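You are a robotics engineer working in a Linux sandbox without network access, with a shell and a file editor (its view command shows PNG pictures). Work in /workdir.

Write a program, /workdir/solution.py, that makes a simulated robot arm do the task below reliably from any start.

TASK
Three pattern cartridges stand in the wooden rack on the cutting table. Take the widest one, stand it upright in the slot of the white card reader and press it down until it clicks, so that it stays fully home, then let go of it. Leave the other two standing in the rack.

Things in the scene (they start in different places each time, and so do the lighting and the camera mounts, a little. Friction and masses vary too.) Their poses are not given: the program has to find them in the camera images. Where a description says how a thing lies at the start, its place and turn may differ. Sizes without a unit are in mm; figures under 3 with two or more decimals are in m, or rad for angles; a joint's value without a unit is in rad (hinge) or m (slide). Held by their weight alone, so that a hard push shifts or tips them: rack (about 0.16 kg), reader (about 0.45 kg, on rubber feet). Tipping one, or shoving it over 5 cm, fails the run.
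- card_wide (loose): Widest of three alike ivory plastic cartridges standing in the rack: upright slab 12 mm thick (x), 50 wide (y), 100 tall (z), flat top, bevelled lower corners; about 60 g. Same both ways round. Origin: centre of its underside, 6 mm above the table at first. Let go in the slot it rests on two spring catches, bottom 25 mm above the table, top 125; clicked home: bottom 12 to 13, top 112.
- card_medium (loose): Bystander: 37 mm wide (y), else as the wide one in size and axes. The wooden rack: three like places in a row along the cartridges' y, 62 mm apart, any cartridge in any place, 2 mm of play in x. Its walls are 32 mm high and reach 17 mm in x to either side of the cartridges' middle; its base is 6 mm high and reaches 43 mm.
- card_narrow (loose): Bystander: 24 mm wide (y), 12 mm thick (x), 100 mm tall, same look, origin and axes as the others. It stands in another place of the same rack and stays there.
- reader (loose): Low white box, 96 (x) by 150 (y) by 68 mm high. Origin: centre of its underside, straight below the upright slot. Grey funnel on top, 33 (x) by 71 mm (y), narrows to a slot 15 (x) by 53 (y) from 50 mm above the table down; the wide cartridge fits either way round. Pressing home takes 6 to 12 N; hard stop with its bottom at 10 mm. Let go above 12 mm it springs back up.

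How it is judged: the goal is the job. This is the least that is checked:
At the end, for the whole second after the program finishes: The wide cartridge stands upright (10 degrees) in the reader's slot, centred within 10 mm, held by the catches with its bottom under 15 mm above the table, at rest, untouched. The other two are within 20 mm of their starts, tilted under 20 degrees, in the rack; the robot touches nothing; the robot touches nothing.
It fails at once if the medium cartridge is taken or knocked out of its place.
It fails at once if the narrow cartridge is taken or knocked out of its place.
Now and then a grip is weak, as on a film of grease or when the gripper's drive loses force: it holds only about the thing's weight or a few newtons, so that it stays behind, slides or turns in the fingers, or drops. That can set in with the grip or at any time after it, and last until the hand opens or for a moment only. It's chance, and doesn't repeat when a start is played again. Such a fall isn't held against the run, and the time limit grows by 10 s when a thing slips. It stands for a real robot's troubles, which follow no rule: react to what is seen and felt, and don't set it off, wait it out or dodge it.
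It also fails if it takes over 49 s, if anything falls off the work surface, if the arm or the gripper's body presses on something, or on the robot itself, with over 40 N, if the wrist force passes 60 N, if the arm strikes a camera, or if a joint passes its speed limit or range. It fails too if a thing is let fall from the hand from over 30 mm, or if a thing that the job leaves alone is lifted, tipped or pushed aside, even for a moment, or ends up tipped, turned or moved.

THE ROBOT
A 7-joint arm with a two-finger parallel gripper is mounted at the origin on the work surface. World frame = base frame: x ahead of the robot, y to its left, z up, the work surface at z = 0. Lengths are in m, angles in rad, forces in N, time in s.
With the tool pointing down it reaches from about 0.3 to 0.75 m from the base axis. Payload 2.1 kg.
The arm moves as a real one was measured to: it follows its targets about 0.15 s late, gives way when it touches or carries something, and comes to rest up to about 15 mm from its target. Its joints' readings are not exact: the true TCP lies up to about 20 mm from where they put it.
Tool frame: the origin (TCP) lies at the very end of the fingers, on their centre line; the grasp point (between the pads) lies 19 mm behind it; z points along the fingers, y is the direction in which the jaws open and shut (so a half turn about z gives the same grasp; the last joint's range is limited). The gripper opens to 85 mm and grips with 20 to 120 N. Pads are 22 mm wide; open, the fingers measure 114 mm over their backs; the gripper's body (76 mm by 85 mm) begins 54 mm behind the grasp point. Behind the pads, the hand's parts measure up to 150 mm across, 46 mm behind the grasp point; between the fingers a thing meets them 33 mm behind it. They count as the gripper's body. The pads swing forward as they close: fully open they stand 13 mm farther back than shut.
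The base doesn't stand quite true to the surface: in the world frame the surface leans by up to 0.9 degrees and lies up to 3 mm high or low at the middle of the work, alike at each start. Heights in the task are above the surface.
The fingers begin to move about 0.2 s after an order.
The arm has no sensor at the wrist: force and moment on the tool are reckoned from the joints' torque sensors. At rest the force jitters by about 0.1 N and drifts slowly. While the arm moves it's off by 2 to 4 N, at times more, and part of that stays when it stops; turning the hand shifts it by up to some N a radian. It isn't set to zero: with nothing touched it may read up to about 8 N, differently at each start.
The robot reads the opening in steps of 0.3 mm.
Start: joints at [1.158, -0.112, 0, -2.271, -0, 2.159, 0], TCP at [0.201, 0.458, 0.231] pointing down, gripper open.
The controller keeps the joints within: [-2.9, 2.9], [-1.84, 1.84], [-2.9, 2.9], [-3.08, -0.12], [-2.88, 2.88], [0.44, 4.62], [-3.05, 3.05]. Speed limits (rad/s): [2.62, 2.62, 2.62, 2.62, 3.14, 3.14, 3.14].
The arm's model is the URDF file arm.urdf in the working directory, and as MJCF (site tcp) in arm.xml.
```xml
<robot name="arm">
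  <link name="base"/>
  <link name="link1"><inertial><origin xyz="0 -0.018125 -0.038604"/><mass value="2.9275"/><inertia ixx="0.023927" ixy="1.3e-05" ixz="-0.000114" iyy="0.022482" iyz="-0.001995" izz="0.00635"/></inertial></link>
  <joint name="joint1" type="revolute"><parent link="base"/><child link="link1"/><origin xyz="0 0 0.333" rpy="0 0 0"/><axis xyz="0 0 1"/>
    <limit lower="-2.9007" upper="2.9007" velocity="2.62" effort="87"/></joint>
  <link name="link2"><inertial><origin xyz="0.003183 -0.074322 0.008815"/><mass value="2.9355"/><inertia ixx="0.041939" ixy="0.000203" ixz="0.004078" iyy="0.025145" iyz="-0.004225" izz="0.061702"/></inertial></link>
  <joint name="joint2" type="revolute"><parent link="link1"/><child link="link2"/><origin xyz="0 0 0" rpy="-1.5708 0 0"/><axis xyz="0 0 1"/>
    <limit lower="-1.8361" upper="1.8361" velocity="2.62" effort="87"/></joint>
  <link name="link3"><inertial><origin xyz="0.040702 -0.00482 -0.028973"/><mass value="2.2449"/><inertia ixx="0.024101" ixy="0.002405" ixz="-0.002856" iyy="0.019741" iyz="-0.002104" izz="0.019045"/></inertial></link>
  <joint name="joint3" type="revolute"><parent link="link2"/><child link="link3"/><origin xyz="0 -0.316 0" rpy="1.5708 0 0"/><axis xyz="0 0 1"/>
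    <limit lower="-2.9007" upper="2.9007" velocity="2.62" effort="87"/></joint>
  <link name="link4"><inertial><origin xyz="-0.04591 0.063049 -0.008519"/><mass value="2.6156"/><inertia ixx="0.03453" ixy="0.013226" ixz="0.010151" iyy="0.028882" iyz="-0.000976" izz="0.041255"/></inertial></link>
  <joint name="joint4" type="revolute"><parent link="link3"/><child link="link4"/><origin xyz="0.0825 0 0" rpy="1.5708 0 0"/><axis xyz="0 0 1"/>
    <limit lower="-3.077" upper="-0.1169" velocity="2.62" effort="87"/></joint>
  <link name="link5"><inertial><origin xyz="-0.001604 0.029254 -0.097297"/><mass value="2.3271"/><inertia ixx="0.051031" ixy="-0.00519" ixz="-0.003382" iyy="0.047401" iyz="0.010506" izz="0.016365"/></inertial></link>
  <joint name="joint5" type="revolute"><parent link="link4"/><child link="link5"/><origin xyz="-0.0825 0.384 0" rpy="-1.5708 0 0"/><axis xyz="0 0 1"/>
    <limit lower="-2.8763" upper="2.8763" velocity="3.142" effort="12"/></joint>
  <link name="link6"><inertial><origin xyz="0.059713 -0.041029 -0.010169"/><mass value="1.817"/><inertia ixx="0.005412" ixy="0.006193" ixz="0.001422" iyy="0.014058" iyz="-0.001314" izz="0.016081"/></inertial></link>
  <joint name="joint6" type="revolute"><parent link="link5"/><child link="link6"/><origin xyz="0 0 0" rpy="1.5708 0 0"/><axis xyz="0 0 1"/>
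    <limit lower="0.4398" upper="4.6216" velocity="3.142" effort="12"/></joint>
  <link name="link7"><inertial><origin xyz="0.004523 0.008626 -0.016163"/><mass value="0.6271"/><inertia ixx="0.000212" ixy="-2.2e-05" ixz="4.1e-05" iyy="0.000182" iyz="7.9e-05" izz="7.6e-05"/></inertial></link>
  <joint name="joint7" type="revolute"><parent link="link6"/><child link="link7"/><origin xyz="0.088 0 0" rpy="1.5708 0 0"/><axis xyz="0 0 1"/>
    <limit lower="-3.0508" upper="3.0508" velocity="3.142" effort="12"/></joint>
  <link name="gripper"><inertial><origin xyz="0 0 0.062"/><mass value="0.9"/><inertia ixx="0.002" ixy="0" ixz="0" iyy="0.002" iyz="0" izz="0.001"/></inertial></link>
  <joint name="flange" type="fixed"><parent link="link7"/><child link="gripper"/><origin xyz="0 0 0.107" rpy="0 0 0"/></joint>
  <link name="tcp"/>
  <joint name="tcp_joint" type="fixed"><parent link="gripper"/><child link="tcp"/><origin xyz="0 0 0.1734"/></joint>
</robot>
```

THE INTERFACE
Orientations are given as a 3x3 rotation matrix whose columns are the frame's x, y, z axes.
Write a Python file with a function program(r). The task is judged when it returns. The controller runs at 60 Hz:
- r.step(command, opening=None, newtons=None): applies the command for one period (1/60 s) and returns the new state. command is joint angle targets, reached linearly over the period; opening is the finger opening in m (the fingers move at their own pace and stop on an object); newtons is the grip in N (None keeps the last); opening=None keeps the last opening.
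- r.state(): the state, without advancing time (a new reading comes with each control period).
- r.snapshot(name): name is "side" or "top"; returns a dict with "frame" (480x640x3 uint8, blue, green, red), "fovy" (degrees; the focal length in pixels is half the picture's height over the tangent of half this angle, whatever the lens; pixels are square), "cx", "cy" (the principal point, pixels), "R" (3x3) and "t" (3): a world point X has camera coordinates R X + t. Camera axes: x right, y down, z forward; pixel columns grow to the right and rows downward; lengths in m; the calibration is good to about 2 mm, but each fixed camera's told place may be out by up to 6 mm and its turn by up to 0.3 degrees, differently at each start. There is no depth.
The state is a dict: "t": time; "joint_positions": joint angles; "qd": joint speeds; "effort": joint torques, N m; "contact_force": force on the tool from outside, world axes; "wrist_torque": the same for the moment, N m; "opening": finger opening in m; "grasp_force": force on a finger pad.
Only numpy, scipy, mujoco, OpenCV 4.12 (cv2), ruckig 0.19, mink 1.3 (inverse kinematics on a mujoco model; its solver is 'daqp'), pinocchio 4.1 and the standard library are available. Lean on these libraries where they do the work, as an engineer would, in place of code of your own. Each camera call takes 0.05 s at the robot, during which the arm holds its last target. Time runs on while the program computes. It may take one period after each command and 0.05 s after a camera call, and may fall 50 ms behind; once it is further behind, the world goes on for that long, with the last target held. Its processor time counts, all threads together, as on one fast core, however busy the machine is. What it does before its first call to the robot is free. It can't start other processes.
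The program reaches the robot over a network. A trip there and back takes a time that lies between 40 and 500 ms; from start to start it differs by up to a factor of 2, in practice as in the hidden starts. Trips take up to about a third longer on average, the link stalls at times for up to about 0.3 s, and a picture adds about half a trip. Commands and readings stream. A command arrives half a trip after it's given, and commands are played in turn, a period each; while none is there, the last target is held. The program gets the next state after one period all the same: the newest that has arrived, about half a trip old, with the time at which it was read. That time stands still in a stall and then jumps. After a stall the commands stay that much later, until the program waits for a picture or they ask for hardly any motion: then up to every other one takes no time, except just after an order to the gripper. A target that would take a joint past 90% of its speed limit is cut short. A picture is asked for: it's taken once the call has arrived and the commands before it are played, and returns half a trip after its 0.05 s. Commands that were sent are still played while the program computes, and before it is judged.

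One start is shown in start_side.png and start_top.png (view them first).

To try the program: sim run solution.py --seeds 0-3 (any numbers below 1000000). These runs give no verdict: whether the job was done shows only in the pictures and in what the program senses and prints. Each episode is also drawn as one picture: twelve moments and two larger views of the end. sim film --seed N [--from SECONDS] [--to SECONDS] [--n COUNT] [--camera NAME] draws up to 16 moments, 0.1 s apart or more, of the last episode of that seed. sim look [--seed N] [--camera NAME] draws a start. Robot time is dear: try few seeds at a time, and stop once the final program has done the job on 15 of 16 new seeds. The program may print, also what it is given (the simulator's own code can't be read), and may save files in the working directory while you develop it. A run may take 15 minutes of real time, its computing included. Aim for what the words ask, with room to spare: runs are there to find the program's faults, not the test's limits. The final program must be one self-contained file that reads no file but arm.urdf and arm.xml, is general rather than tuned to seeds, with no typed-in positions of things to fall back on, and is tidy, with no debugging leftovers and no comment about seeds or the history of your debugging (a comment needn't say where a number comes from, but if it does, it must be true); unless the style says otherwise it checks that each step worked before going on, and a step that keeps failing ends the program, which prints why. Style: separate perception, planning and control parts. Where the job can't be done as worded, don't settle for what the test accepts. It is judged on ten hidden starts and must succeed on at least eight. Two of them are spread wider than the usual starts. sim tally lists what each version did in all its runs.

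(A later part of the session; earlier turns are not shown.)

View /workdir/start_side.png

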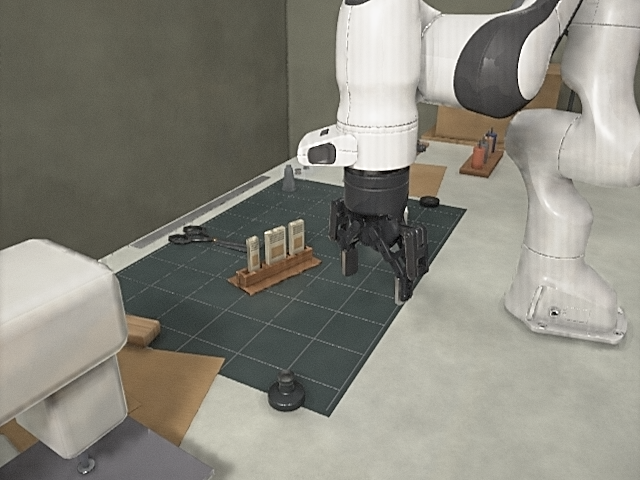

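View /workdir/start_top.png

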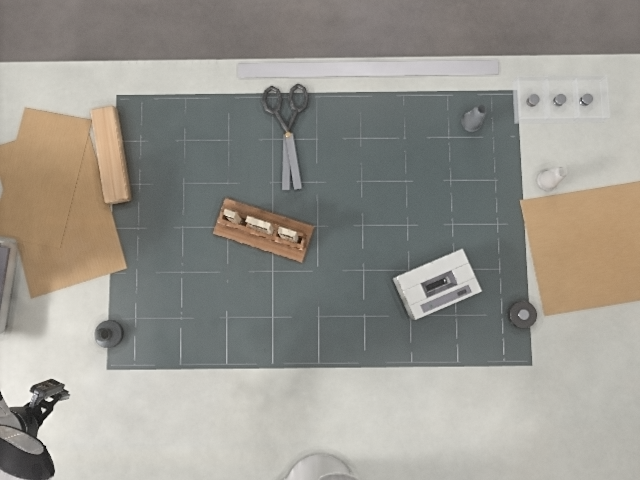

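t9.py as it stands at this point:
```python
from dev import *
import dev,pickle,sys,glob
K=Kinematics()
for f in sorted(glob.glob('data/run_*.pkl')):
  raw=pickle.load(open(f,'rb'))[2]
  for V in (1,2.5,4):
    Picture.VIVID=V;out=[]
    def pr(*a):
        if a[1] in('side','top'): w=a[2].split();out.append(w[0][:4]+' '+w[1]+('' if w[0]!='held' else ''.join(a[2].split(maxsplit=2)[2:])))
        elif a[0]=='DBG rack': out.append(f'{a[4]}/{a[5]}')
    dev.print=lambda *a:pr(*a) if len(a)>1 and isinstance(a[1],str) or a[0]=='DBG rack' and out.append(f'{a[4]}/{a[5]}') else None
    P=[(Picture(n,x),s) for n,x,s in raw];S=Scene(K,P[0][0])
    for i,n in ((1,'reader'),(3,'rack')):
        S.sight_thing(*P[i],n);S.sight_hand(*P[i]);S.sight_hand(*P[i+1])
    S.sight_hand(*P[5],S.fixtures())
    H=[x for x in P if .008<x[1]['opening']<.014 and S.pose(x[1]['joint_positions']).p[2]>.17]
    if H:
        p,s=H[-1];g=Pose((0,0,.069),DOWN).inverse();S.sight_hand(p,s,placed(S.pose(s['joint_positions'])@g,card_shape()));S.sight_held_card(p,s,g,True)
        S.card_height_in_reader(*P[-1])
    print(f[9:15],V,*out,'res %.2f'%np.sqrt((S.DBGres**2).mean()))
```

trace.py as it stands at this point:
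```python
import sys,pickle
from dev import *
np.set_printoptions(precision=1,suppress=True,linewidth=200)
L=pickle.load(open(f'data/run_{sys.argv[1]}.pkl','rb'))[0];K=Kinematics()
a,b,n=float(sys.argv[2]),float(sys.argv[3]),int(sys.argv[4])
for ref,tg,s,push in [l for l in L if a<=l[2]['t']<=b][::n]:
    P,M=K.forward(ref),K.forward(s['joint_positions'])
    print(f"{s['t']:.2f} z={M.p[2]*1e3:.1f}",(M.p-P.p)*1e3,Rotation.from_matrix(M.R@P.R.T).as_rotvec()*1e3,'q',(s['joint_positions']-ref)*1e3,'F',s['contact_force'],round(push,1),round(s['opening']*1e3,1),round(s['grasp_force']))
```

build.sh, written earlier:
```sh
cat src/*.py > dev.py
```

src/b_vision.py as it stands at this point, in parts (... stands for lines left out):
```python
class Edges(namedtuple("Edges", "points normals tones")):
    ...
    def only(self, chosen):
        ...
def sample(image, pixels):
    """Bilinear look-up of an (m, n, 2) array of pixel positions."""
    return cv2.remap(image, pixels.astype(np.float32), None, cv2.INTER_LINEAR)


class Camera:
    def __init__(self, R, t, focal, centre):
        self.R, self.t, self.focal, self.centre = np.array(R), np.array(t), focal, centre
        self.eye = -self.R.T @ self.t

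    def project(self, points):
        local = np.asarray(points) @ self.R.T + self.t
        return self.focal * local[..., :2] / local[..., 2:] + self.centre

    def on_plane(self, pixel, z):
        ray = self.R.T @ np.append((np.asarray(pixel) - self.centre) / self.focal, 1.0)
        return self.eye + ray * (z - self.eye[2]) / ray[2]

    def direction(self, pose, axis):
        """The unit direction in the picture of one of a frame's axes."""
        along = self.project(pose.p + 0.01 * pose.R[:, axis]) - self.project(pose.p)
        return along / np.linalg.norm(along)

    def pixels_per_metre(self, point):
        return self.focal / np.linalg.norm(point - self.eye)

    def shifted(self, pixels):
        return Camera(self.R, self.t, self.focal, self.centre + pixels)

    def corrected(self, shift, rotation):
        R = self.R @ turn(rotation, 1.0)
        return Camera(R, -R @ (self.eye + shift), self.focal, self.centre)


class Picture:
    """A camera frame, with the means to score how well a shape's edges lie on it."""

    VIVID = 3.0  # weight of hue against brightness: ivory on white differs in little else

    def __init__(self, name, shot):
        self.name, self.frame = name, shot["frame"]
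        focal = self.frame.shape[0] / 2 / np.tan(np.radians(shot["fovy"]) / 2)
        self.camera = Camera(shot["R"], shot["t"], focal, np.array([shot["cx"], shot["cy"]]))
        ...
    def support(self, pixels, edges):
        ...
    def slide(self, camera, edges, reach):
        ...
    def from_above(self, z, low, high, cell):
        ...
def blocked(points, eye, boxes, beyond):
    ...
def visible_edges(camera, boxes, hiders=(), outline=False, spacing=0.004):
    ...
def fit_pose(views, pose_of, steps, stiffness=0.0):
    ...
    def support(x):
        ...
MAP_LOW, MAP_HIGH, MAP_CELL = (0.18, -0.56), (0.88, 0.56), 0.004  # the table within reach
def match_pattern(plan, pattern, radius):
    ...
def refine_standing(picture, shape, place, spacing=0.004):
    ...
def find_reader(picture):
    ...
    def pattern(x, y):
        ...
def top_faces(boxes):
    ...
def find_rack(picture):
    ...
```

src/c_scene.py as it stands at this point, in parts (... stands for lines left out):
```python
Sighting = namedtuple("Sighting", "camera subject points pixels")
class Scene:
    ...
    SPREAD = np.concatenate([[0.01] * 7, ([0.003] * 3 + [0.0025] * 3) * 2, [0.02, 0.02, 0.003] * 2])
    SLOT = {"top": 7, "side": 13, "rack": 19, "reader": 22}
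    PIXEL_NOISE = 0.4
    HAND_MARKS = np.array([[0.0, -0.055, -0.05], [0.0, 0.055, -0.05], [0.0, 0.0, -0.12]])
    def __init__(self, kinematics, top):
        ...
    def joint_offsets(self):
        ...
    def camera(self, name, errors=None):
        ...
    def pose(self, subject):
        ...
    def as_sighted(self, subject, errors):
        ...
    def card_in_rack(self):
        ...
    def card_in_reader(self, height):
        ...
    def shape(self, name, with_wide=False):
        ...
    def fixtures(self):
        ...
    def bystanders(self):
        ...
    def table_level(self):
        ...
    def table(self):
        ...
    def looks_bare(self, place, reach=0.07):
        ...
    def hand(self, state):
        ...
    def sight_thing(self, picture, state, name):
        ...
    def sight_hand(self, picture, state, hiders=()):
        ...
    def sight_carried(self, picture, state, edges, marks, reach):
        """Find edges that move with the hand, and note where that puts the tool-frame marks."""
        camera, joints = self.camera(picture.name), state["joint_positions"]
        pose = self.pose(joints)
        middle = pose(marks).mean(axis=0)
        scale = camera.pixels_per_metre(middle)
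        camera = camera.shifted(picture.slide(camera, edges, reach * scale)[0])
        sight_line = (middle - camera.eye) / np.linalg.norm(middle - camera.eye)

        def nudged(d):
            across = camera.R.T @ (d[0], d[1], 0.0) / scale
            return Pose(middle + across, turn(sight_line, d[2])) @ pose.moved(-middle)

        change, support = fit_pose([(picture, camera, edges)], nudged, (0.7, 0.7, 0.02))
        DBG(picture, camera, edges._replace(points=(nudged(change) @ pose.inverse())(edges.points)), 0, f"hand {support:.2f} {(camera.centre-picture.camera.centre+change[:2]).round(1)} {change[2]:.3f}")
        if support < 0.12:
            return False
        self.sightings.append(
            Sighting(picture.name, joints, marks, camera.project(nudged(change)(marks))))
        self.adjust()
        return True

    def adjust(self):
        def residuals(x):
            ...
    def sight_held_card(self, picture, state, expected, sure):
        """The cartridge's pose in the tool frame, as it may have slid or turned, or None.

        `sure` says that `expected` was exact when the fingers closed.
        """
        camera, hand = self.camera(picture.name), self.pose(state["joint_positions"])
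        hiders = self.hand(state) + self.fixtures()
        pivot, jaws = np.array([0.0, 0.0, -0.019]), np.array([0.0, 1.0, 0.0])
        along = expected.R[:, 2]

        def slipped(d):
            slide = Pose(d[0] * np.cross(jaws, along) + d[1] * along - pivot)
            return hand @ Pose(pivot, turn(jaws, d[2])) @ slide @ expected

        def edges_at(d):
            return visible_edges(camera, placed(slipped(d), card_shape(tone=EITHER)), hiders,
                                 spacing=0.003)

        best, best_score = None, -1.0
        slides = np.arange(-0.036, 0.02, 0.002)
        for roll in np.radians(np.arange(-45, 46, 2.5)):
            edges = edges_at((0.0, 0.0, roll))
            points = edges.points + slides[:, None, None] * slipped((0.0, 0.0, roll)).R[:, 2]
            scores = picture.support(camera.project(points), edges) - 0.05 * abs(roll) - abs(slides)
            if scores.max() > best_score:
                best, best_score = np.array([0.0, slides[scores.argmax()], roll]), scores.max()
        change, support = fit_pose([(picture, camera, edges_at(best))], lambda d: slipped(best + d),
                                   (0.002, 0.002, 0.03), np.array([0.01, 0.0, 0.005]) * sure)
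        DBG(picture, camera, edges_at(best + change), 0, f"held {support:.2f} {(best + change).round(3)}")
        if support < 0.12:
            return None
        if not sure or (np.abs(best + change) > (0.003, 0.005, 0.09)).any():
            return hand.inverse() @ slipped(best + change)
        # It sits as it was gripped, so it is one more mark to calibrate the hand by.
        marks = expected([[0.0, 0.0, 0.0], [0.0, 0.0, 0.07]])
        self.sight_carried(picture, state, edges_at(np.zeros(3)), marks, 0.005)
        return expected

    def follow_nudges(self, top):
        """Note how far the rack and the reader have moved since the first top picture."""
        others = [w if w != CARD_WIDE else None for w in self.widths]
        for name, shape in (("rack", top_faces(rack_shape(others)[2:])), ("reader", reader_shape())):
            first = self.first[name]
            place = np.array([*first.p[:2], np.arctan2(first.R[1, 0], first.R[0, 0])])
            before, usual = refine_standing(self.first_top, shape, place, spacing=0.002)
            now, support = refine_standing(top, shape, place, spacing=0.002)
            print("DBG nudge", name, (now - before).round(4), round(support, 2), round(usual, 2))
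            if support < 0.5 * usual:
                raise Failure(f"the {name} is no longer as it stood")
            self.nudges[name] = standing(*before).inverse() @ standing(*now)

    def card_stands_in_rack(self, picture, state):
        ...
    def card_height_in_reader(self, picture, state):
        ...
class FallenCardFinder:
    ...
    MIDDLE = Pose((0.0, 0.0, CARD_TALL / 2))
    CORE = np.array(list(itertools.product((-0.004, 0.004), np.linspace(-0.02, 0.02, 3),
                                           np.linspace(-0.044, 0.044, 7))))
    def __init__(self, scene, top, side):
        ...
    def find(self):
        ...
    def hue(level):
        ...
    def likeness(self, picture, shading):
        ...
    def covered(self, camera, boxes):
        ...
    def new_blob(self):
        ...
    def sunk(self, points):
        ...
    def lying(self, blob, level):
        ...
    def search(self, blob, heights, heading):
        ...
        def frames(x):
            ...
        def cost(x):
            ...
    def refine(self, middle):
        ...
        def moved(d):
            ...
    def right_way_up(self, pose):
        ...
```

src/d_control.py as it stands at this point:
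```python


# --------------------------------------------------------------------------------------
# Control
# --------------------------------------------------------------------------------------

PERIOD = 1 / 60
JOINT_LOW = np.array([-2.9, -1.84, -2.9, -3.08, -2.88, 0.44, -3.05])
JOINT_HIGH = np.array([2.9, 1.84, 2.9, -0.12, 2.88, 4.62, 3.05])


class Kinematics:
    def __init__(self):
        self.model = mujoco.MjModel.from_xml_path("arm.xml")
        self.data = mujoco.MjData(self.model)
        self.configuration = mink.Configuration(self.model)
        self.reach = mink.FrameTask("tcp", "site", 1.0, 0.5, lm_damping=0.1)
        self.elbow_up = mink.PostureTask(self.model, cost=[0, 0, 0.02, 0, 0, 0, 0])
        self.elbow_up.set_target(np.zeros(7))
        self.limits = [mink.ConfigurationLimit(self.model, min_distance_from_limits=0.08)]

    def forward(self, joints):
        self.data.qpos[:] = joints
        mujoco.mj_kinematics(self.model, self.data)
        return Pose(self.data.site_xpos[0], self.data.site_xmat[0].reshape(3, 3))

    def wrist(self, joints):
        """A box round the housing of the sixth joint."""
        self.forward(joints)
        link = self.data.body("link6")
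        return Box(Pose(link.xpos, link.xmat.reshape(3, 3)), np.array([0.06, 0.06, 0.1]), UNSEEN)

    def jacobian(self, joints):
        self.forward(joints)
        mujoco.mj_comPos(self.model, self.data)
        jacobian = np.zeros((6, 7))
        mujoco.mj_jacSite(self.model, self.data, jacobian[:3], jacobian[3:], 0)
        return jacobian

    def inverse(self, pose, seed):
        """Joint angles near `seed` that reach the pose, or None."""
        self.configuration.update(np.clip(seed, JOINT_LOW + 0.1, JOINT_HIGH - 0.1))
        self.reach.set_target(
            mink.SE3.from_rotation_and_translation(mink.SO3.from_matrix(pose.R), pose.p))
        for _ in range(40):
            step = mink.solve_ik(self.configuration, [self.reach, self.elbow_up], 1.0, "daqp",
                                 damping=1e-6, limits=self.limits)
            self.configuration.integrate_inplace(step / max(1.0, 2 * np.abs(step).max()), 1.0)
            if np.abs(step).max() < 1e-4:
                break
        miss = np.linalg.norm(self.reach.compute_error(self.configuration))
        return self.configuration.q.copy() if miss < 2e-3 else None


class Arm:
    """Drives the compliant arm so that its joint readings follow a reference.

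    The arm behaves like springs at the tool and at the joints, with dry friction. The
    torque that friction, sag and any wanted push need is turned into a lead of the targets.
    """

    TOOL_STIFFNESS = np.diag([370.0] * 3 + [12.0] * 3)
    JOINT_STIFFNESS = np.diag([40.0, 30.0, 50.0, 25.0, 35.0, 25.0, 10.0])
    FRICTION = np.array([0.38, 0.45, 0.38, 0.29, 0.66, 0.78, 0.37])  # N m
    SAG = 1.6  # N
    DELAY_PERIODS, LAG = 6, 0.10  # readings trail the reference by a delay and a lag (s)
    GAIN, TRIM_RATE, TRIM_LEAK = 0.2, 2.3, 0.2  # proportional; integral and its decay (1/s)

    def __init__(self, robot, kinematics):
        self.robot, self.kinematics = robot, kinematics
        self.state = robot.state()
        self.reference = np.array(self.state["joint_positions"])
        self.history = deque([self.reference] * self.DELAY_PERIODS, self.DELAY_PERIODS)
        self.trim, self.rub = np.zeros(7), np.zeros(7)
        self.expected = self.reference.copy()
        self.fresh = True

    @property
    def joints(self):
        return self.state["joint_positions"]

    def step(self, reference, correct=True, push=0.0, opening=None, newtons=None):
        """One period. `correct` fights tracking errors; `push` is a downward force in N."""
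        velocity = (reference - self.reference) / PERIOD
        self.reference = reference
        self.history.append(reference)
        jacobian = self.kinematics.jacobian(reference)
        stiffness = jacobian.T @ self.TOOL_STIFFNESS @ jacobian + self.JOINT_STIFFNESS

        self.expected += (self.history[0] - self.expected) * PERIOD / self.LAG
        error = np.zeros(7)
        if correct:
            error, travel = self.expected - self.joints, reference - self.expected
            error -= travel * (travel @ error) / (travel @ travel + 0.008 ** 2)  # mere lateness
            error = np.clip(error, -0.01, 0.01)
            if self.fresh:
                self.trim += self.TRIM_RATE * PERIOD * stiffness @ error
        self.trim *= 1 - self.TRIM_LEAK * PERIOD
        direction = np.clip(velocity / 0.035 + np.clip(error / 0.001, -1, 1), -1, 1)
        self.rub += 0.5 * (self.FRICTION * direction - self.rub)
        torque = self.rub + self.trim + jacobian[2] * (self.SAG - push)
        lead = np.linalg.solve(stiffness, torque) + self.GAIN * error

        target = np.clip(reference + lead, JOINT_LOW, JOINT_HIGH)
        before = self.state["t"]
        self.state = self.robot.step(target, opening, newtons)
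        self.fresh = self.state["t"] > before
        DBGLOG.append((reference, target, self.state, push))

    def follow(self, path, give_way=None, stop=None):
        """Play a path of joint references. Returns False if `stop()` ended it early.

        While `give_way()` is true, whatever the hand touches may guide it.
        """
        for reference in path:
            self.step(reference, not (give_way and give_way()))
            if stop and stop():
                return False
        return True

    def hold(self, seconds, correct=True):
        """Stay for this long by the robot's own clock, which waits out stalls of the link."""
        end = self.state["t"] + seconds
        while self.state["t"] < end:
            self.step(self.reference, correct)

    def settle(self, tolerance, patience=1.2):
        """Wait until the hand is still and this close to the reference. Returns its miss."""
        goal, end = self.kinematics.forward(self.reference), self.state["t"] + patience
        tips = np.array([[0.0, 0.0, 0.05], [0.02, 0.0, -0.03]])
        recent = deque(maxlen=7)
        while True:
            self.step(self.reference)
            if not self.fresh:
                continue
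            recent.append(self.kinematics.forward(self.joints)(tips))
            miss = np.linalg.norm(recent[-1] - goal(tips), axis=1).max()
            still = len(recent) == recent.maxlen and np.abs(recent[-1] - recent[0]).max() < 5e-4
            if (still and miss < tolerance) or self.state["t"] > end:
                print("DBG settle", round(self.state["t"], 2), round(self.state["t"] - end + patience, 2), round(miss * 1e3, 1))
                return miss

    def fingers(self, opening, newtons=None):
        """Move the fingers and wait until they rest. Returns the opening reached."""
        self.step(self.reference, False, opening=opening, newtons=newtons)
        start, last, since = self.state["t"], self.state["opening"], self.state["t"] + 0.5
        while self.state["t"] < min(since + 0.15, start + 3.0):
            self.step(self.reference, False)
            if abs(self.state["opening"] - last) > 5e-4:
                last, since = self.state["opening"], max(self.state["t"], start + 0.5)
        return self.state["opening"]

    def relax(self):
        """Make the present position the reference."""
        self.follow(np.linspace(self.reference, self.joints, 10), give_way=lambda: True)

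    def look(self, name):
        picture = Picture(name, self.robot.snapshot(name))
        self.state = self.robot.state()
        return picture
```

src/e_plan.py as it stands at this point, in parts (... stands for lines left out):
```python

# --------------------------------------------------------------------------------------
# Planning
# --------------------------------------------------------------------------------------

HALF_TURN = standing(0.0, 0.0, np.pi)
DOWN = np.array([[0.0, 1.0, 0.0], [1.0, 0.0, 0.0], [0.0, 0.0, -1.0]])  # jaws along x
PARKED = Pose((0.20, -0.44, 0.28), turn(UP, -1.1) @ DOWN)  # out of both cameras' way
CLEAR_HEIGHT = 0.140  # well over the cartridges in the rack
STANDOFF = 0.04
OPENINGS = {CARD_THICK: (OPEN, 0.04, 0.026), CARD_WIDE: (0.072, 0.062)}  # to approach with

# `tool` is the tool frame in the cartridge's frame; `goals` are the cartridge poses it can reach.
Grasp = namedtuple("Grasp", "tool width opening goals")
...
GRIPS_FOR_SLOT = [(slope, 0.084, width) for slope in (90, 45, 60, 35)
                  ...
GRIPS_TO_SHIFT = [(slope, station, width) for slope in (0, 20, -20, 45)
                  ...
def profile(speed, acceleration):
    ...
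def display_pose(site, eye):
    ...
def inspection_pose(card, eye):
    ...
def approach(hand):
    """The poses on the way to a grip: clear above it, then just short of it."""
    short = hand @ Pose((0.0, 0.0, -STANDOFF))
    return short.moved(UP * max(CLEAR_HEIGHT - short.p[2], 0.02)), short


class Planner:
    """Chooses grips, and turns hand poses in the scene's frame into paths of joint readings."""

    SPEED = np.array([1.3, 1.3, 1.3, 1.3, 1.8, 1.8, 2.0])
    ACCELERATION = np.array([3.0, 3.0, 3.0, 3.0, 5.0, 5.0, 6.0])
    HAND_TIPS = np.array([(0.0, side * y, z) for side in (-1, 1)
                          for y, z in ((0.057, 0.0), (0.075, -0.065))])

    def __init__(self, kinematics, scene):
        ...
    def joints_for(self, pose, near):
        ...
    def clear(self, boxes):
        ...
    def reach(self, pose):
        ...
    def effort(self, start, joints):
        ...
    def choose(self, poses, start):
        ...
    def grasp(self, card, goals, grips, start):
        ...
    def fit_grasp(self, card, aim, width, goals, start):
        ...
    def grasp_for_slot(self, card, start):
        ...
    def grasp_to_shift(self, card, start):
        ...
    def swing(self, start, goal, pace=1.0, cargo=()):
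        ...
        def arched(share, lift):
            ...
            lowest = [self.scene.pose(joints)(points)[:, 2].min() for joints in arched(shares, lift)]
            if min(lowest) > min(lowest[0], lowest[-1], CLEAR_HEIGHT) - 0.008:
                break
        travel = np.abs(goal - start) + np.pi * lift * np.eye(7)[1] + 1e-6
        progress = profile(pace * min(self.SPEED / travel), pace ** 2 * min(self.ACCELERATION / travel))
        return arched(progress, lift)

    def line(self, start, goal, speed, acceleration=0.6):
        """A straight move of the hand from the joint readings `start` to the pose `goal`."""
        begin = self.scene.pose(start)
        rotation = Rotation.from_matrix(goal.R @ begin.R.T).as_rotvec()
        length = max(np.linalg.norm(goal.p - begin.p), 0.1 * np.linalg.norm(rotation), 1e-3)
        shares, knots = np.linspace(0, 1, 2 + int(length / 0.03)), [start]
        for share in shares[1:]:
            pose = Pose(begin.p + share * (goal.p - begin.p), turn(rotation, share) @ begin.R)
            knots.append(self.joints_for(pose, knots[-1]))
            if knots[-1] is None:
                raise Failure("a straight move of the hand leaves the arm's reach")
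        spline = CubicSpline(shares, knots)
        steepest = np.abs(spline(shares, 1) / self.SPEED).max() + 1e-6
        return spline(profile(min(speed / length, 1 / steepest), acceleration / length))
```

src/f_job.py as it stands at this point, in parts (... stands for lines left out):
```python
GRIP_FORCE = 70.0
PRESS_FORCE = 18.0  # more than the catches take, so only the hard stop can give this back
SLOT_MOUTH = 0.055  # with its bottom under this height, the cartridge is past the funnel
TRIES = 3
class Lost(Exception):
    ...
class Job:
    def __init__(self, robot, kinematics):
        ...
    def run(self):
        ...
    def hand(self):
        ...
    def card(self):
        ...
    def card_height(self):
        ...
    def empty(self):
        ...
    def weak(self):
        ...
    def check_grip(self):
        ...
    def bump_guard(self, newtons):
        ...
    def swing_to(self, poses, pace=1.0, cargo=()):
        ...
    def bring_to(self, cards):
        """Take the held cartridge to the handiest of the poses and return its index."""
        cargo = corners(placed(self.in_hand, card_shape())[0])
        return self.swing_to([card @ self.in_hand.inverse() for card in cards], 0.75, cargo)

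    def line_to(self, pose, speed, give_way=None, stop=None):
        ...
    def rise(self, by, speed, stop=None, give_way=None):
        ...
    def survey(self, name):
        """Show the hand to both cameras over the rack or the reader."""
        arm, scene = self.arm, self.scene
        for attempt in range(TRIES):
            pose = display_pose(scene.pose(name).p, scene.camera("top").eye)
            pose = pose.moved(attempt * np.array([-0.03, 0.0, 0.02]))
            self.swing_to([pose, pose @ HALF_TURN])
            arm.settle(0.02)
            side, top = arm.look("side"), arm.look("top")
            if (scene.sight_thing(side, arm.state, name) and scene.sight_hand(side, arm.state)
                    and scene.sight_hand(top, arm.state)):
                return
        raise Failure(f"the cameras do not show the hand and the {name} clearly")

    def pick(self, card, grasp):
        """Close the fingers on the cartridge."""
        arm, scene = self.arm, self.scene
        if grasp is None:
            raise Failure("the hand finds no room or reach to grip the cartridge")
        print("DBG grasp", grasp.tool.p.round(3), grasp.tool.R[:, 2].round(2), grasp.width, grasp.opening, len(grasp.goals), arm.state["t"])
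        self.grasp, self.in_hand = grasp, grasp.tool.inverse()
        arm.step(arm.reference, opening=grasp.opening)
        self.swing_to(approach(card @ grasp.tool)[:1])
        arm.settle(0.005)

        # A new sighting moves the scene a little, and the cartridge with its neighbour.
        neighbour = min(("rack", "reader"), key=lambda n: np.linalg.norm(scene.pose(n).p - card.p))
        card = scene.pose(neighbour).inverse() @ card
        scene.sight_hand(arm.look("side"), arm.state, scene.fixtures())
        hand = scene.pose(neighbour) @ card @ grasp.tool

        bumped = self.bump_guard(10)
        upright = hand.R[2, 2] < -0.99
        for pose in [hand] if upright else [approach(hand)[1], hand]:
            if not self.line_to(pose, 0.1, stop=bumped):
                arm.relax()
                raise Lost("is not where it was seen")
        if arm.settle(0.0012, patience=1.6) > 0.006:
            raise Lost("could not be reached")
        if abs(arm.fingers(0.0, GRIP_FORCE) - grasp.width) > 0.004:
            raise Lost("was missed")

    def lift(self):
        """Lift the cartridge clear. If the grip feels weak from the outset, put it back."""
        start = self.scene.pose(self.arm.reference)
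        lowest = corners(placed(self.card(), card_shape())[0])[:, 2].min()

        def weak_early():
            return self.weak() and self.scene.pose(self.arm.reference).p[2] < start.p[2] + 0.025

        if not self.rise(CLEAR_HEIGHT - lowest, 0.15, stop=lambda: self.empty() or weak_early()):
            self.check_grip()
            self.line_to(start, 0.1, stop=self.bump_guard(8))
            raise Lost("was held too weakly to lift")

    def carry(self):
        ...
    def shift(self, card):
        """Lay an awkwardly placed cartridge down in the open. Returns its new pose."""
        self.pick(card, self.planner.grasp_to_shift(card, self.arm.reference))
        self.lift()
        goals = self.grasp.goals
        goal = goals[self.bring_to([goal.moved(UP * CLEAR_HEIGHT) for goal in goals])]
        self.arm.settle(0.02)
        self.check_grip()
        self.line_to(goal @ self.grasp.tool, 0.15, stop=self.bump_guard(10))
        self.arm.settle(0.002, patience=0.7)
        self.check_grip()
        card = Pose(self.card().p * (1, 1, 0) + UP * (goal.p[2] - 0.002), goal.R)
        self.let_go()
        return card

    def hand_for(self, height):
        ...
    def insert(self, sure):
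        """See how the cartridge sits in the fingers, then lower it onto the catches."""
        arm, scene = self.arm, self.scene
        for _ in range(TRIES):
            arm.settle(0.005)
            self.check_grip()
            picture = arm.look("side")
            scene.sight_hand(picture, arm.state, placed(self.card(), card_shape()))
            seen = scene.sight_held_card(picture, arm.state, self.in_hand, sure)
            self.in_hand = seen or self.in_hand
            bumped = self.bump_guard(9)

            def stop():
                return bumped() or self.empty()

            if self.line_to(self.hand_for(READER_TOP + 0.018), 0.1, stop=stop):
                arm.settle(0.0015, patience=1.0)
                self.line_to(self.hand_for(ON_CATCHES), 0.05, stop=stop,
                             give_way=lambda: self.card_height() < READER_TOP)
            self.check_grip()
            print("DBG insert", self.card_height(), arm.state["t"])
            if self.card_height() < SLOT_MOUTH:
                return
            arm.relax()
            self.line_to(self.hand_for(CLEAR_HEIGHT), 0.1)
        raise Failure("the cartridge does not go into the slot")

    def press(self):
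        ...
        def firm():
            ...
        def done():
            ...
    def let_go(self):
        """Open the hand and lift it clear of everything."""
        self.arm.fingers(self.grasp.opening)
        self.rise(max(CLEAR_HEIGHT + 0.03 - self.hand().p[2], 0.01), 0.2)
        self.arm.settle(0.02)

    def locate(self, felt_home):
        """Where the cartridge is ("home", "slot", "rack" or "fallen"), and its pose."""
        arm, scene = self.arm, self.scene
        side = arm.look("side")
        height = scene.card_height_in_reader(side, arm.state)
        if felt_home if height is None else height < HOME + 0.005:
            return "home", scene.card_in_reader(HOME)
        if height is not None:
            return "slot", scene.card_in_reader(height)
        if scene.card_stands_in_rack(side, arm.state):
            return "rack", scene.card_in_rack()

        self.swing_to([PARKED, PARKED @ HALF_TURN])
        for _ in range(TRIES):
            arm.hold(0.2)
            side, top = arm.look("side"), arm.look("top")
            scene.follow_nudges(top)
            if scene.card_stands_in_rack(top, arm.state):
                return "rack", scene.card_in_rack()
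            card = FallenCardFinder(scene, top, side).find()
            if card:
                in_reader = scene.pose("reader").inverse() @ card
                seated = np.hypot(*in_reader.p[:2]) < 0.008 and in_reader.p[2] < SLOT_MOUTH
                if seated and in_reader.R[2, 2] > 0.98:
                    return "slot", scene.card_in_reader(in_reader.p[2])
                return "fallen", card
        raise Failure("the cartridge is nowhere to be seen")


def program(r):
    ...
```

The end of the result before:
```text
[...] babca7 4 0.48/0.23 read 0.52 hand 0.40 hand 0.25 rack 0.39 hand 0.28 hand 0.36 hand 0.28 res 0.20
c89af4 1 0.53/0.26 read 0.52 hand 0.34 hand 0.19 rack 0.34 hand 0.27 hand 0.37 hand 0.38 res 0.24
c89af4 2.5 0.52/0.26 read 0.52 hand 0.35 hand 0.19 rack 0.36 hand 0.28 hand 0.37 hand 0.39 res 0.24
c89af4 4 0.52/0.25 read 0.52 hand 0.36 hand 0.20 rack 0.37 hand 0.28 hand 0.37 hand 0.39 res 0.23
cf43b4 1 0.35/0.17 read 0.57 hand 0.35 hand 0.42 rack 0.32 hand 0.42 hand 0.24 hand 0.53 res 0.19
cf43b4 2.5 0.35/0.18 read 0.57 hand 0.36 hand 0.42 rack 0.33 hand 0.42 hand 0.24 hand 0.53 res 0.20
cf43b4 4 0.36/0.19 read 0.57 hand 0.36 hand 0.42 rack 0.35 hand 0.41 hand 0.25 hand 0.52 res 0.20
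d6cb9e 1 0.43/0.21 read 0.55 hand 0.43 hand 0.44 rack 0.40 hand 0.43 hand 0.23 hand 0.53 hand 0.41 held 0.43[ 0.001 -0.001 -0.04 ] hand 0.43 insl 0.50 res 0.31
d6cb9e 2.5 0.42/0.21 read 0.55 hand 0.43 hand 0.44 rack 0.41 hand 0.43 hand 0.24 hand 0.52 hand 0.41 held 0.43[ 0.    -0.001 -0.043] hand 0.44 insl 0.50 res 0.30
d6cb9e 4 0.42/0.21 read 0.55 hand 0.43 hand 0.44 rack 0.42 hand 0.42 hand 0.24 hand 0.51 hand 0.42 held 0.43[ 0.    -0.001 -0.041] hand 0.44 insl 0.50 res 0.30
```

```bash
cd /workdir; python - <<'E'
def edit(f,*pairs):
    s=open(f).read()
    for a,b in pairs:
        assert a in s,(f,a)
        s=s.replace(a,b)
    open(f,'w').write(s)
edit('src/b_vision.py',("VIVID = 3.0","VIVID = 3.5"))
s=open('src/c_scene.py').read()
a=s.index("        if support < 0.12:\n            return None\n        if not sure");b=s.index("    def follow_nudges")
s=s[:a]+'''        unmoved = edges_at(np.zeros(3))
        if support > max(0.22, sure * (picture.slide(camera, unmoved, 1)[1] + 0.07)):
            print("DBG slip believed")
            return hand.inverse() @ slipped(best + change)
        if sure:  # it sits as it was gripped, so it is one more mark to calibrate the hand by
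            marks = expected([[0.0, 0.0, 0.0], [0.0, 0.0, 0.07]])
            self.sight_carried(picture, state, unmoved, marks, 0.005)
        return expected

'''+s[b:]
s=s.replace("as it may have slid or turned, or None.","`expected` unless it is seen to differ.")
s=s.replace("        if support < 0.12:\n            return False","        if support < 0.13:\n            return False")
open('src/c_scene.py','w').write(s)
s=open('src/d_control.py').read()
a=s.index("    def hold(");b=s.index("    def settle")
s=s[:a]+s[b:]
a=s.index("    def fingers(");b=s.index("    def relax")
s=s[:a]+'''    def order_fingers(self, opening, newtons=None):
        self.step(self.reference, False, opening=opening, newtons=newtons)

    def wait_for(self, condition, patience):
        """Stand still until the condition holds. Returns False if it does not in time."""
        end = self.state["t"] + patience
        while not condition():
            if self.state["t"] > end:
                return False
            self.step(self.reference, False)
        return True

    def grip(self, newtons):
        """Close the fingers until they rest. Returns the opening reached."""
        wide = self.state["opening"]
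        self.order_fingers(0.0, newtons)
        self.wait_for(lambda: self.state["opening"] < wide - 0.002, 1.5)
        while True:
            last = self.state["opening"]
            if not self.wait_for(lambda: self.state["opening"] < last - 0.001, 0.12):
                return self.state["opening"]

'''+s[b:]
s=s.replace("np.abs(recent[-1] - recent[0]).max() < 5e-4","np.abs(recent[-1] - recent[0]).max() < creep").replace("        recent = deque(maxlen=7)\n","        recent, creep = deque(maxlen=7), min(0.4 * tolerance, 0.0015)\n")
open('src/d_control.py','w').write(s)
edit('src/e_plan.py',("[1.3, 1.3, 1.3, 1.3, 1.8, 1.8, 2.0]","[1.5, 1.5, 1.5, 1.5, 2.0, 2.0, 2.2]"),("[3.0, 3.0, 3.0, 3.0, 5.0, 5.0, 6.0]","[4.0, 4.0, 4.0, 4.0, 6.5, 6.5, 8.0]"),
("PARKED = Pose((0.20, -0.44, 0.28), turn(UP, -1.1) @ DOWN)  # out of both cameras' way","# Where the arm hides the work from neither camera, with a choice of turns.\nPARKED = [Pose((0.27, -0.27, 0.26), turn(UP, yaw) @ DOWN) for yaw in np.arange(6) * np.pi / 3]"),
("speed, acceleration=0.6)","speed)"),("acceleration / length))","6 * max(speed, 0.1) / length))"))
edit('src/f_job.py',
("            seen = scene.sight_held_card(picture, arm.state, self.in_hand, sure)\n            self.in_hand = seen or self.in_hand\n","            self.in_hand = scene.sight_held_card(picture, arm.state, self.in_hand, sure)\n"),
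("arm.step(arm.reference, opening=grasp.opening)","arm.order_fingers(grasp.opening)"),
("arm.fingers(0.0, GRIP_FORCE)","arm.grip(GRIP_FORCE)"),
("            if not self.line_to(pose, 0.1, stop=bumped):","            if not self.line_to(pose, 0.12 if pose is hand else 0.2, stop=bumped):"),
("        if arm.settle(0.0012, patience=1.6) > 0.006:","        if arm.settle(0.0012 if grasp.width == CARD_THICK else 0.002, patience=1.6) > 0.006:"),
("0.75, cargo","0.7, cargo"),
("""        self.arm.fingers(self.grasp.opening)
        self.rise(max(CLEAR_HEIGHT + 0.03 - self.hand().p[2], 0.01), 0.2)
        self.arm.settle(0.02)
""","""        arm, grasp = self.arm, self.grasp
        arm.order_fingers(grasp.opening)
        if not arm.wait_for(lambda: arm.state["opening"] > grasp.width + 0.01, 2.0):
            raise Failure("the fingers do not open")
        self.rise(max(CLEAR_HEIGHT + 0.03 - self.hand().p[2], 0.01), 0.2)
"""),
("""        arm, scene = self.arm, self.scene
        side = arm.look("side")
""","""        arm, scene = self.arm, self.scene
        arm.settle(0.02)
        side = arm.look("side")
"""),
("self.swing_to([PARKED, PARKED @ HALF_TURN])","self.swing_to(PARKED)"),("            arm.hold(0.2)\n","            arm.settle(0.02)\n"),
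("        self.arm.settle(0.02)\n        self.check_grip()\n        self.line_to(goal","        self.check_grip()\n        self.line_to(goal"),
)
E
sh build.sh; python t9.py | grep " 4 " | grep held | cut -c 90-;  (cat dev.py hook_drop.py; echo "DROPRANGE=(60,125)") > devdrop.py; sim run devdrop.py --seeds 10,12,13 | grep -v "DBG r\|hand\|ERR"
```

```text
and 0.51 held 0.40[ 0.    -0.    -0.011] hand 0.41 insl 0.46 res 0.21
hand 0.45 held 0.47[0.    0.003 0.111] hand 0.47 insl 0.43 res 0.17
and 0.34 held 0.47[ 0.002  0.002 -0.037] hand 0.48 insl 0.44 res 0.28
hand 0.25 held 0.38[ 0.     0.002 -0.043] hand 0.38 insl 0.40 res 0.32
and 0.43 held 0.43[-0.     0.004 -0.011] hand 0.43 insl 0.34 res 0.34
hand 0.42 held 0.43[ 0.    -0.001 -0.041] hand 0.44 insl 0.50 res 0.30
seed 10: ran (38.71 s, 0.47 s of it while the program computed)
  peaks (forces smoothed over 0.04 s; joint_speed as a share of its limit): {'wrist_N': 12.99, 'joint_speed': 0.69}
  printed:
    DBG settle 3.27 1.22 5.0
    DBG side reader 0.46 [-1.2  1.3]
    DBG settle 5.77 0.64 8.8
    DBG side rack 0.41 [1.  2.3]
    DBG grasp [ 0.    -0.     0.069] [ 0. -0. -1.] 0.012 0.085 2 6.1917
    DBG settle 7.96 0.78 2.4
    DBG settle 10.66 1.61 2.5
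    DROP after 106
    The cartridge was held too weakly to lift; looking for it.
    DBG settle 13.6 0.32 3.1
    DBG side inslot 0.25 h=0.032 far=0.24
    DBG grasp [ 0.    -0.     0.069] [ 0. -0. -1.] 0.012 0.085 2 13.8417
    DBG settle 15.59 0.69 2.1
    DBG settle 18.2 1.62 1.4
    The cartridge was missed; looking for it.
    DBG settle 20.81 0.52 8.2
    DBG side inslot 0.16 h=0.025 far=0.14
    DBG side inrack 0.33 [-0.1 -0.6]
    DBG grasp [ 0.    -0.     0.069] [ 0. -0. -1.] 0.012 0.085 2 20.95
    DBG settle 22.62 0.68 2.8
    DBG settle 25.28 1.62 2.3
    DBG settle 29.98 1.21 2.8
    DBG side held 0.28 [ 0.001  0.002 -0.047]
    DBG settle 32.03 0.72 1.2
    DBG insert 0.032422372119487584 33.5167
    DBG pressed [-0.00141013  0.00042962  0.01044961] 8.400000000000002 True 34.7833
    DBG settle 37.08 0.64 7.6
    DBG side inslot 0.29 h=0.013 far=0.26
    The wide cartridge is home in the reader.
    DBG side rackmoved 0.39 [-0.8 -0.1]
    readermoved 0.46 [ 0.  -0.1]
    KEY a024c3 37.3917
seed 12: ran (29.03 s, 0.62 s of it while the program computed)
  peaks (forces smoothed over 0.04 s; joint_speed as a share of its limit): {'wrist_N': 12.77, 'joint_speed': 0.61}
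  printed:
    DBG settle 1.96 0.74 3.2
    DBG side reader 0.60 [-1.5  0. ]
    DBG settle 5.01 1.22 4.5
    DBG side rack 0.39 [-0.4 -0.3]
    DBG grasp [ 0.    -0.     0.069] [ 0. -0. -1.] 0.012 0.085 2 5.4333
    DBG settle 7.23 0.81 4.3
    DBG settle 9.38 1.08 1.1
    DROP after 109
    The cartridge was held too weakly to lift; looking for it.
    DBG settle 12.53 0.53 7.0
    DBG side inslot 0.15 h=0.027 far=0.11
    DBG side inrack 0.35 [-0.2 -0.4]
    DBG grasp [ 0.    -0.     0.069] [ 0. -0. -1.] 0.012 0.085 2 12.7083
    DBG settle 13.66 0.53 4.9
    DBG settle 15.99 1.23 1.0
    DBG settle 20.23 0.73 3.5
    DBG side held 0.46 [-0.001  0.003  0.013]
    DBG settle 22.44 1.02 0.7
    DBG insert 0.02948739751222886 23.925
    DBG pressed [-0.00150833 -0.00000226  0.01023458] 8.400000000000002 True 25.1917
    DBG settle 27.33 0.54 7.1
    DBG side inslot 0.48 h=0.013 far=0.25
    The wide cartridge is home in the reader.
    DBG side rackmoved 0.39 [ 0.  -0.1]
    readermoved 0.48 [0.4 0.2]
    KEY 41ce79 27.6167
seed 13: ran (37.13 s, 1.77 s of it while the program computed)
  peaks (forces smoothed over 0.04 s; joint_speed as a share of its limit): {'wrist_N': 19.88, 'joint_speed': 0.64}
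  printed:
    DBG settle 1.92 0.76 3.0
    DBG side reader 0.55 [3.2 1.4]
    DBG settle 4.0 0.89 6.7
    DBG side rack 0.40 [0.6 0.4]
    DBG grasp [ 0.    -0.     0.069] [ 0. -0. -1.] 0.012 0.085 2 4.2833
    DBG settle 6.11 0.73 2.2
    DBG settle 8.73 1.62 1.5
    DROP after 114
    DBG settle 12.93 0.83 1.6
    The cartridge slipped from the fingers; looking for it.
    DBG settle 13.91 0.13 8.2
    DBG side inslot 0.08 h=0.007 far=0.03
    DBG side inrack 0.02 [-0.1 -0.9]
    DBG settle 15.92 0.35 15.3
    DBG nudge rack [ 0.003  -0.0003  0.0022] 0.53 0.54
    DBG nudge reader [ 0.0001  0.     -0.0003] 0.66 0.66
    DBG top inrack 0.16 [-0.8  1.1]
    DBG fits [ 0.55  0.55  0.24 -0.01  0.32  0.25  0.48  0.01  0.21  0.21  0.22]
    DBG top fallen 0.55 0.009 [-0.99 -0.04 -0.11]
    DBG side fallen 0.55 0.009 [-0.99 -0.04 -0.11]
    DBG ends 0.028708726 0.007957192
    DBG grasp [0.004 0.    0.08 ] [ 0.71  0.   -0.71] 0.05 0.072 2 16.175
    DBG settle 20.36 1.17 4.1
    DBG settle 23.91 1.78 3.7
    DBG settle 28.49 0.83 3.5
    DBG side held 0.39 [-0.005  0.001 -0.114]
    DBG slip believed
    DBG settle 30.73 1.01 4.5
    DBG insert 0.030800091415123923 32.2083
    DBG pressed [-0.00413637 -0.00332162  0.01376541] 11.59999999999999 True 33.7417
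    DBG settle 35.48 0.22 7.4
    DBG side inslot 0.50 h=0.011 far=0.33
    The wide cartridge is home in the reader.
    DBG side rackmoved 0.36 [0.5 0. ]
    readermoved 0.46 [0.4 0. ]
    KEY 8b7661 35.7583
seed 10 drawn, picture: /workdir/pics/film_24_10.png
seed 12 drawn, picture: /workdir/pics/film_24_12.png
seed 13 drawn, picture: /workdir/pics/film_24_13.png
3 run
```

```bash
cd /workdir; python trace.py a024c3 8 12.3 7; python trace.py 41ce79 9.9 11 4 | awk '{print $1,$2,$(NF-1),$NF}'; python trace.py 8b7661 28.6 32.3 9
```

```text
8.15 z=147.5 [0.5 0.2 0.9] [ 1.4 -5.9 -1.2] q [-0.4 -3.8  0.4 -3.6  1.3  5.8  0.2] F [0.4 5.4 3.7] 0.0 84.9 0
8.27 z=146.9 [0.5 1.6 1.9] [ 1.3 -4.6  1.7] q [ 2.3 -4.7  0.6 -1.1  1.3  1.   0.2] F [1.  4.6 3.7] 0.0 84.9 0
8.38 z=146.6 [ 0.3  1.6 10.4] [ 0.9 -4.   1.8] q [  1.9 -21.9   1.4   5.3   1.3 -23.2   0.3] F [1.1 4.2 4.5] 0.0 84.9 0
8.50 z=144.3 [-0.8  1.4 21.9] [0.1 0.6 1.5] q [  1.4 -46.8   1.9  13.2   1.1 -60.7   0.3] F [0.7 4.  5. ] 0.0 84.9 0
8.62 z=135.7 [-2.8  1.1 27.4] [-0.6  5.2  1.3] q [  1.4 -63.6   1.9  12.2   0.9 -81.1   0.5] F [0.3 4.1 6.6] 0.0 84.9 0
8.73 z=121.1 [-4.2  0.6 26.9] [-0.8  6.5  0.6] q [  0.8 -68.5   1.7   5.    0.6 -80.1   0.7] F [1.  4.7 4.7] 0.0 84.9 0
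8.85 z=105.7 [-3.7  0.1 23. ] [-0.8  6.3 -0.4] q [ -0.1 -60.6   1.4   1.9   0.3 -68.8   0.8] F [-0.3  4.7  4.8] 0.0 84.9 0
8.97 z=91.8 [-1.8  0.1 13. ] [-0.5  4.9 -0.6] q [ -0.2 -33.8   1.    2.3   0.2 -41.    0.9] F [0.9 4.4 4.3] 0.0 84.9 0
9.08 z=80.4 [-0.6  0.3  1.8] [-0.2  3.9 -0.3] q [ -0.2  -4.1   1.    2.3   0.2 -10.3   0.9] F [1.2 3.4 4. ] 0.0 84.9 0
9.20 z=75.8 [ 0.3  0.3 -2.7] [ 0.1  1.8 -0.5] q [-0.2  8.3  0.8  2.3  0.2  4.2  0.9] F [0.3 3.7 2.7] 0.0 84.9 0
9.32 z=77.0 [ 1.4  0.  -1.5] [ 0.4 -2.2 -1.2] q [-0.2  6.2 -0.   2.3  0.2  6.1  0.9] F [0.5 3.9 1. ] 0.0 84.9 0
9.44 z=79.4 [2.7 0.1 0.8] [ 0.8 -7.1 -1.3] q [-0.2  1.3 -0.1  2.3  0.2  6.1  0.9] F [0.2 4.3 1.8] 0.0 84.9 0
9.56 z=80.9 [3.5 0.2 2.4] [  1.1 -10.3  -1.3] q [-0.2 -2.  -0.1  2.3  0.2  6.1  0.9] F [0.  4.4 0.1] 0.0 84.9 0
9.68 z=81.0 [3.3 0.2 2.4] [ 1.  -9.8 -1.3] q [-0.2 -2.2 -0.1  2.3  0.2  5.3  0.9] F [0.2 4.6 0.5] 0.0 84.9 0
9.78 z=80.7 [2.5 0.1 2.1] [ 0.7 -6.7 -1.3] q [-0.2 -2.2 -0.1  2.3  0.2  2.3  0.9] F [0.5 4.4 1.8] 0.0 84.9 0
9.90 z=80.2 [1.6 0.  1.6] [ 0.4 -3.7 -1.3] q [-0.2 -1.7 -0.1  2.3  0.2 -0.4  0.9] F [0.  4.8 2.6] 0.0 84.9 0
10.02 z=79.6 [ 1.1 -0.   1. ] [ 0.3 -1.8 -1.4] q [-0.2 -0.6 -0.1  2.3  0.2 -1.1  0.9] F [0.4 4.7 3.4] 0.0 84.9 0
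10.12 z=78.2 [-0.3 -0.2 -0.4] [-0.   1.5 -1.4] q [-0.2  0.8 -0.1  0.4  0.2 -1.1  0.9] F [0.9 4.6 3.3] 0.0 84.9 0
10.26 z=76.8 [-2.2 -0.3 -1.7] [-0.3  5.1 -1.4] q [-0.2  1.3 -0.1 -2.7  0.2 -1.1  0.9] F [2.3 4.6 2.9] 0.0 84.9 0
10.36 z=76.8 [-2.2 -0.3 -1.7] [-0.3  5.2 -1.4] q [-0.2  1.3 -0.1 -2.8  0.2 -1.1  0.9] F [2.2 4.9 3. ] 0.0 84.9 0
10.48 z=76.8 [-2.2 -0.3 -1.7] [-0.3  5.2 -1.3] q [-0.2  1.3 -0.1 -2.8  0.2 -1.1  0.9] F [2.2 4.9 2.9] 0.0 84.9 0
10.60 z=76.9 [-2.  -0.3 -1.6] [-0.3  4.7 -1.2] q [-0.2  1.3 -0.1 -2.6  0.2 -0.9  0.7] F [2.1 5.  2.9] 0.0 84.9 0
10.72 z=77.2 [-1.5 -0.2 -1.3] [-0.2  3.6 -1.1] q [-0.2  1.3 -0.1 -1.8  0.2 -0.6  0.7] F [1.9 4.6 2.8] 0.0 84.9 0
10.83 z=77.7 [-0.8 -0.2 -0.9] [-0.1  2.5 -1.1] q [-0.2  1.3 -0.1 -0.6  0.2 -0.6  0.7] F [1.3 4.2 3.9] 0.0 84.9 0
10.95 z=77.8 [-0.6 -0.2 -0.8] [-0.1  2.1 -1.1] q [-0.2  1.3 -0.1 -0.3  0.2 -0.6  0.7] F [0.9 4.  4. ] 0.0 80.5 0
11.07 z=77.8 [-0.6 -0.2 -0.8] [-0.1  2.1 -1.1] q [-0.2  1.3 -0.1 -0.3  0.2 -0.6  0.7] F [0.5 4.  4.1] 0.0 63.3 0
11.12 z=77.8 [-0.6 -0.2 -0.8] [-0.1  2.1 -1.1] q [-0.2  1.3 -0.1 -0.3  0.2 -0.6  0.7] F [0.6 3.9 4.1] 0.0 56.2 0
11.12 z=77.8 [-0.6 -0.2 -0.8] [-0.1  2.1 -1.1] q [-0.2  1.3 -0.1 -0.3  0.2 -0.6  0.7] F [0.6 3.9 4.1] 0.0 56.2 0
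11.42 z=77.8 [-0.6 -0.2 -0.7] [-0.   2.  -1.1] q [-0.2  1.3 -0.1 -0.2  0.2 -0.6  0.7] F [-3.9  3.5 20.1] 0.0 11.2 67
11.54 z=78.4 [-0.1 -0.1 -0.2] [ 0.1  0.8 -1.1] q [-0.2  0.6 -0.1  0.4  0.2 -0.6  0.7] F [0.5 3.5 3.4] 0.0 11.2 68
11.66 z=78.4 [-0.1 -0.1 -1.6] [ 0.1  0.8 -1.1] q [-0.2  4.2 -0.1  0.1  0.2  3.3  0.7] F [0.8 3.9 3.1] 0.0 11.2 68
11.78 z=78.4 [-0.  -0.1 -4.2] [ 0.1  0.7 -1. ] q [-0.2 10.6 -0.1 -0.4  0.2 10.2  0.7] F [0.9 3.8 2.9] 0.0 11.7 14
11.89 z=79.7 [ 0.8 -0.  -0.6] [ 0.3 -2.1 -1.1] q [-0.2  2.5 -0.1  0.6  0.2  4.   0.7] F [-0.3  4.6  2.4] 0.0 11.7 13
12.00 z=80.8 [ 1.4 -0.   2.2] [ 0.5 -4.4 -1.1] q [-0.2 -4.  -0.1  0.9  0.2 -0.5  0.7] F [0.6 4.7 1.5] 0.0 11.7 13
12.12 z=80.6 [ 1.1 -0.   2. ] [ 0.5 -3.9 -1.1] q [-0.2 -4.  -0.1  0.5  0.2 -0.6  0.7] F [0.8 4.8 1.9] 0.0 11.7 13
12.23 z=80.6 [ 1.1 -0.   2. ] [ 0.5 -3.9 -1.1] q [-0.2 -4.  -0.1  0.5  0.2 -0.6  0.7] F [0.8 4.5 1.8] 0.0 11.7 13
9.91 z=83.1 51.1 0
9.97 z=83.1 41.0 0
10.04 z=83.1 30.3 0
10.10 z=83.1 21.0 0
10.17 z=83.1 11.2 65
10.23 z=83.2 10.9 69
10.30 z=83.2 10.9 69
10.38 z=83.2 10.9 69
10.44 z=83.2 11.7 29
10.51 z=83.2 12.0 3
10.57 z=83.1 12.0 2
10.62 z=83.3 12.0 2
10.71 z=83.5 12.0 2
10.78 z=83.5 12.0 2
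10.84 z=83.5 12.0 2
10.91 z=83.5 12.0 2
10.97 z=83.5 12.0 2
28.84 z=219.3 [-0.6  5.1  2.3] [7.9 2.7 7.5] q [-0.4  4.2  8.6  9.9  3.2 -7.5  0.8] F [ 2.9  2.8 -0.9] 0.0 46.4 72
28.98 z=219.5 [-0.7  5.3  5.3] [ 5.5 -3.3  7.5] q [ 2.5 -4.4  6.7  6.1  2.  -6.   2.4] F [ 2.9  2.4 -1.1] 0.0 46.4 72
29.14 z=218.6 [-0.5  3.3 16.9] [ -7.6 -26.9   2.7] q [ 11.6 -39.9  -3.7 -12.5  -3.7   1.7   9.5] F [1.6 3.9 0.9] 0.0 46.4 72
29.29 z=210.4 [-1.5 -0.4 23.9] [-20.  -43.2  -1.4] q [ 13.7 -71.5  -8.1 -39.1 -11.9  13.4  12.9] F [2.1 3.  0.3] 0.0 46.4 72
29.44 z=191.1 [-4.8 -4.2 19.4] [-26.7 -40.8  -0.5] q [ 11.7 -81.8  -8.7 -67.1 -19.   27.    7.1] F [2.5 4.4 0.6] 0.0 46.4 72
29.60 z=171.8 [-4.  -1.8  8.1] [-20.9 -28.2  -6.8] q [ 10.4 -57.7  -7.6 -62.5 -10.   35.3   5.9] F [ 2.5  2.7 -0.1] 0.0 46.4 72
29.74 z=162.9 [-1.5  0.7 -0.2] [-15.4 -14.6  -5.5] q [  9.9 -23.4  -6.1 -32.1  -4.6  25.9   6.3] F [1.9 3.6 0.2] 0.0 46.4 72
29.89 z=165.7 [0.5 2.3 2.6] [ -9.6 -12.5   1.1] q [  7.8 -13.1  -1.4  -9.2  -4.6  10.6   6.3] F [ 2.8  2.9 -0.4] 0.0 46.4 72
30.05 z=168.3 [ 1.6 -0.4  5.2] [ -4.2 -11.8   0.5] q [  1.7 -12.2  -1.   -2.2  -3.5   2.2   2. ] F [ 2.7  3.7 -0.4] 0.0 46.4 72
30.19 z=165.4 [ 1.3 -2.7  2.2] [ 2.4 -4.9 -3.4] q [-4.6 -5.5 -1.  -2.2  0.4  0.5 -3.5] F [ 2.8  4.  -0.1] 0.0 46.4 72
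30.35 z=162.8 [-0.1 -0.3 -0.3] [ 6.9  1.1 -1.2] q [-4.9  0.5  3.2 -1.8  2.5  0.5 -4.1] F [ 3.5  2.7 -0.1] 0.0 46.4 72
30.50 z=164.1 [-0.4  4.9  1. ] [ 7.8 -1.2  4.9] q [ 0.3  0.9  8.   2.4  2.5  0.5 -0.2] F [ 2.6  2.7 -1.2] 0.0 46.4 72
30.64 z=165.4 [1.  5.8 2.2] [ 5.8 -5.3  4.8] q [2.3 0.9 7.5 7.4 2.2 0.5 2.7] F [ 2.5  2.3 -0.6] 0.0 46.4 72
30.80 z=164.8 [2.4 1.4 1.9] [ 1.6 -5.8 -1.7] q [-0.6  0.7  2.1  7.4  1.5  0.2  2.8] F [ 2.6  4.9 -1.3] 0.0 46.4 72
30.94 z=164.8 [ 3.1 -1.4  6.6] [ 1.  -5.2 -7. ] q [-5.7 -4.9  1.3 10.   2.3 -8.   6.1] F [ 3.1  4.3 -0.7] 0.0 46.4 72
31.09 z=163.3 [ 1.1 -0.2 12.6] [ 0.4 -0.3 -4.5] q [ -3.7 -13.1   1.3   9.8   3.4 -19.9  11.1] F [4.4 3.8 1. ] 0.0 46.4 72
31.25 z=156.2 [-3.   1.3 13.1] [-0.3 12.2  2.5] q [  0.2 -12.3   1.3   8.2   2.9 -30.5  12.2] F [2.5 3.  0.5] 0.0 46.4 72
31.39 z=147.4 [-3.1  0.9 11.7] [-0.3 14.5  3.9] q [  0.1  -8.9   1.    9.8   1.9 -31.7  10.7] F [2.8 3.3 1.8] 0.0 46.4 72
31.54 z=140.1 [-1.3 -0.6 11.9] [ 0.4 10.2  1.2] q [ -1.3  -9.2  -1.2  11.4   2.5 -29.8   8.6] F [1.8 3.8 0.4] 0.0 46.4 72
31.70 z=133.6 [-0.5 -1.2 12.9] [ 1.   8.3 -1.3] q [ -2.8 -11.3  -1.4  10.9   3.3 -29.3   8.8] F [3.3 2.9 2.1] 0.0 46.4 72
31.84 z=126.5 [-0.6 -1.3 13.2] [ 1.3 10.  -2.3] q [ -3.4 -11.5  -1.4  10.9   4.1 -30.9   9.5] F [2.5 3.8 2.6] 0.0 46.4 72
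32.00 z=118.0 [-0.6 -1.3 12.2] [ 1.9 11.3 -3.3] q [ -3.9  -9.6  -1.4  10.9   4.7 -30.3   9.2] F [3.  3.5 1.4] 0.0 46.4 72
32.13 z=111.4 [-0.5 -1.2  9.2] [ 2.3 11.7 -3.9] q [ -3.8  -4.9  -1.4  10.9   5.  -26.2   7.7] F [3.  3.8 1.1] 0.0 46.4 72
32.30 z=105.1 [-1.1 -1.1  3.3] [ 1.  14.9 -5.2] q [ -3.3   4.5  -1.4  10.8   5.  -19.8   7.1] F [3.9 3.2 3. ] 0.0 46.4 72
```

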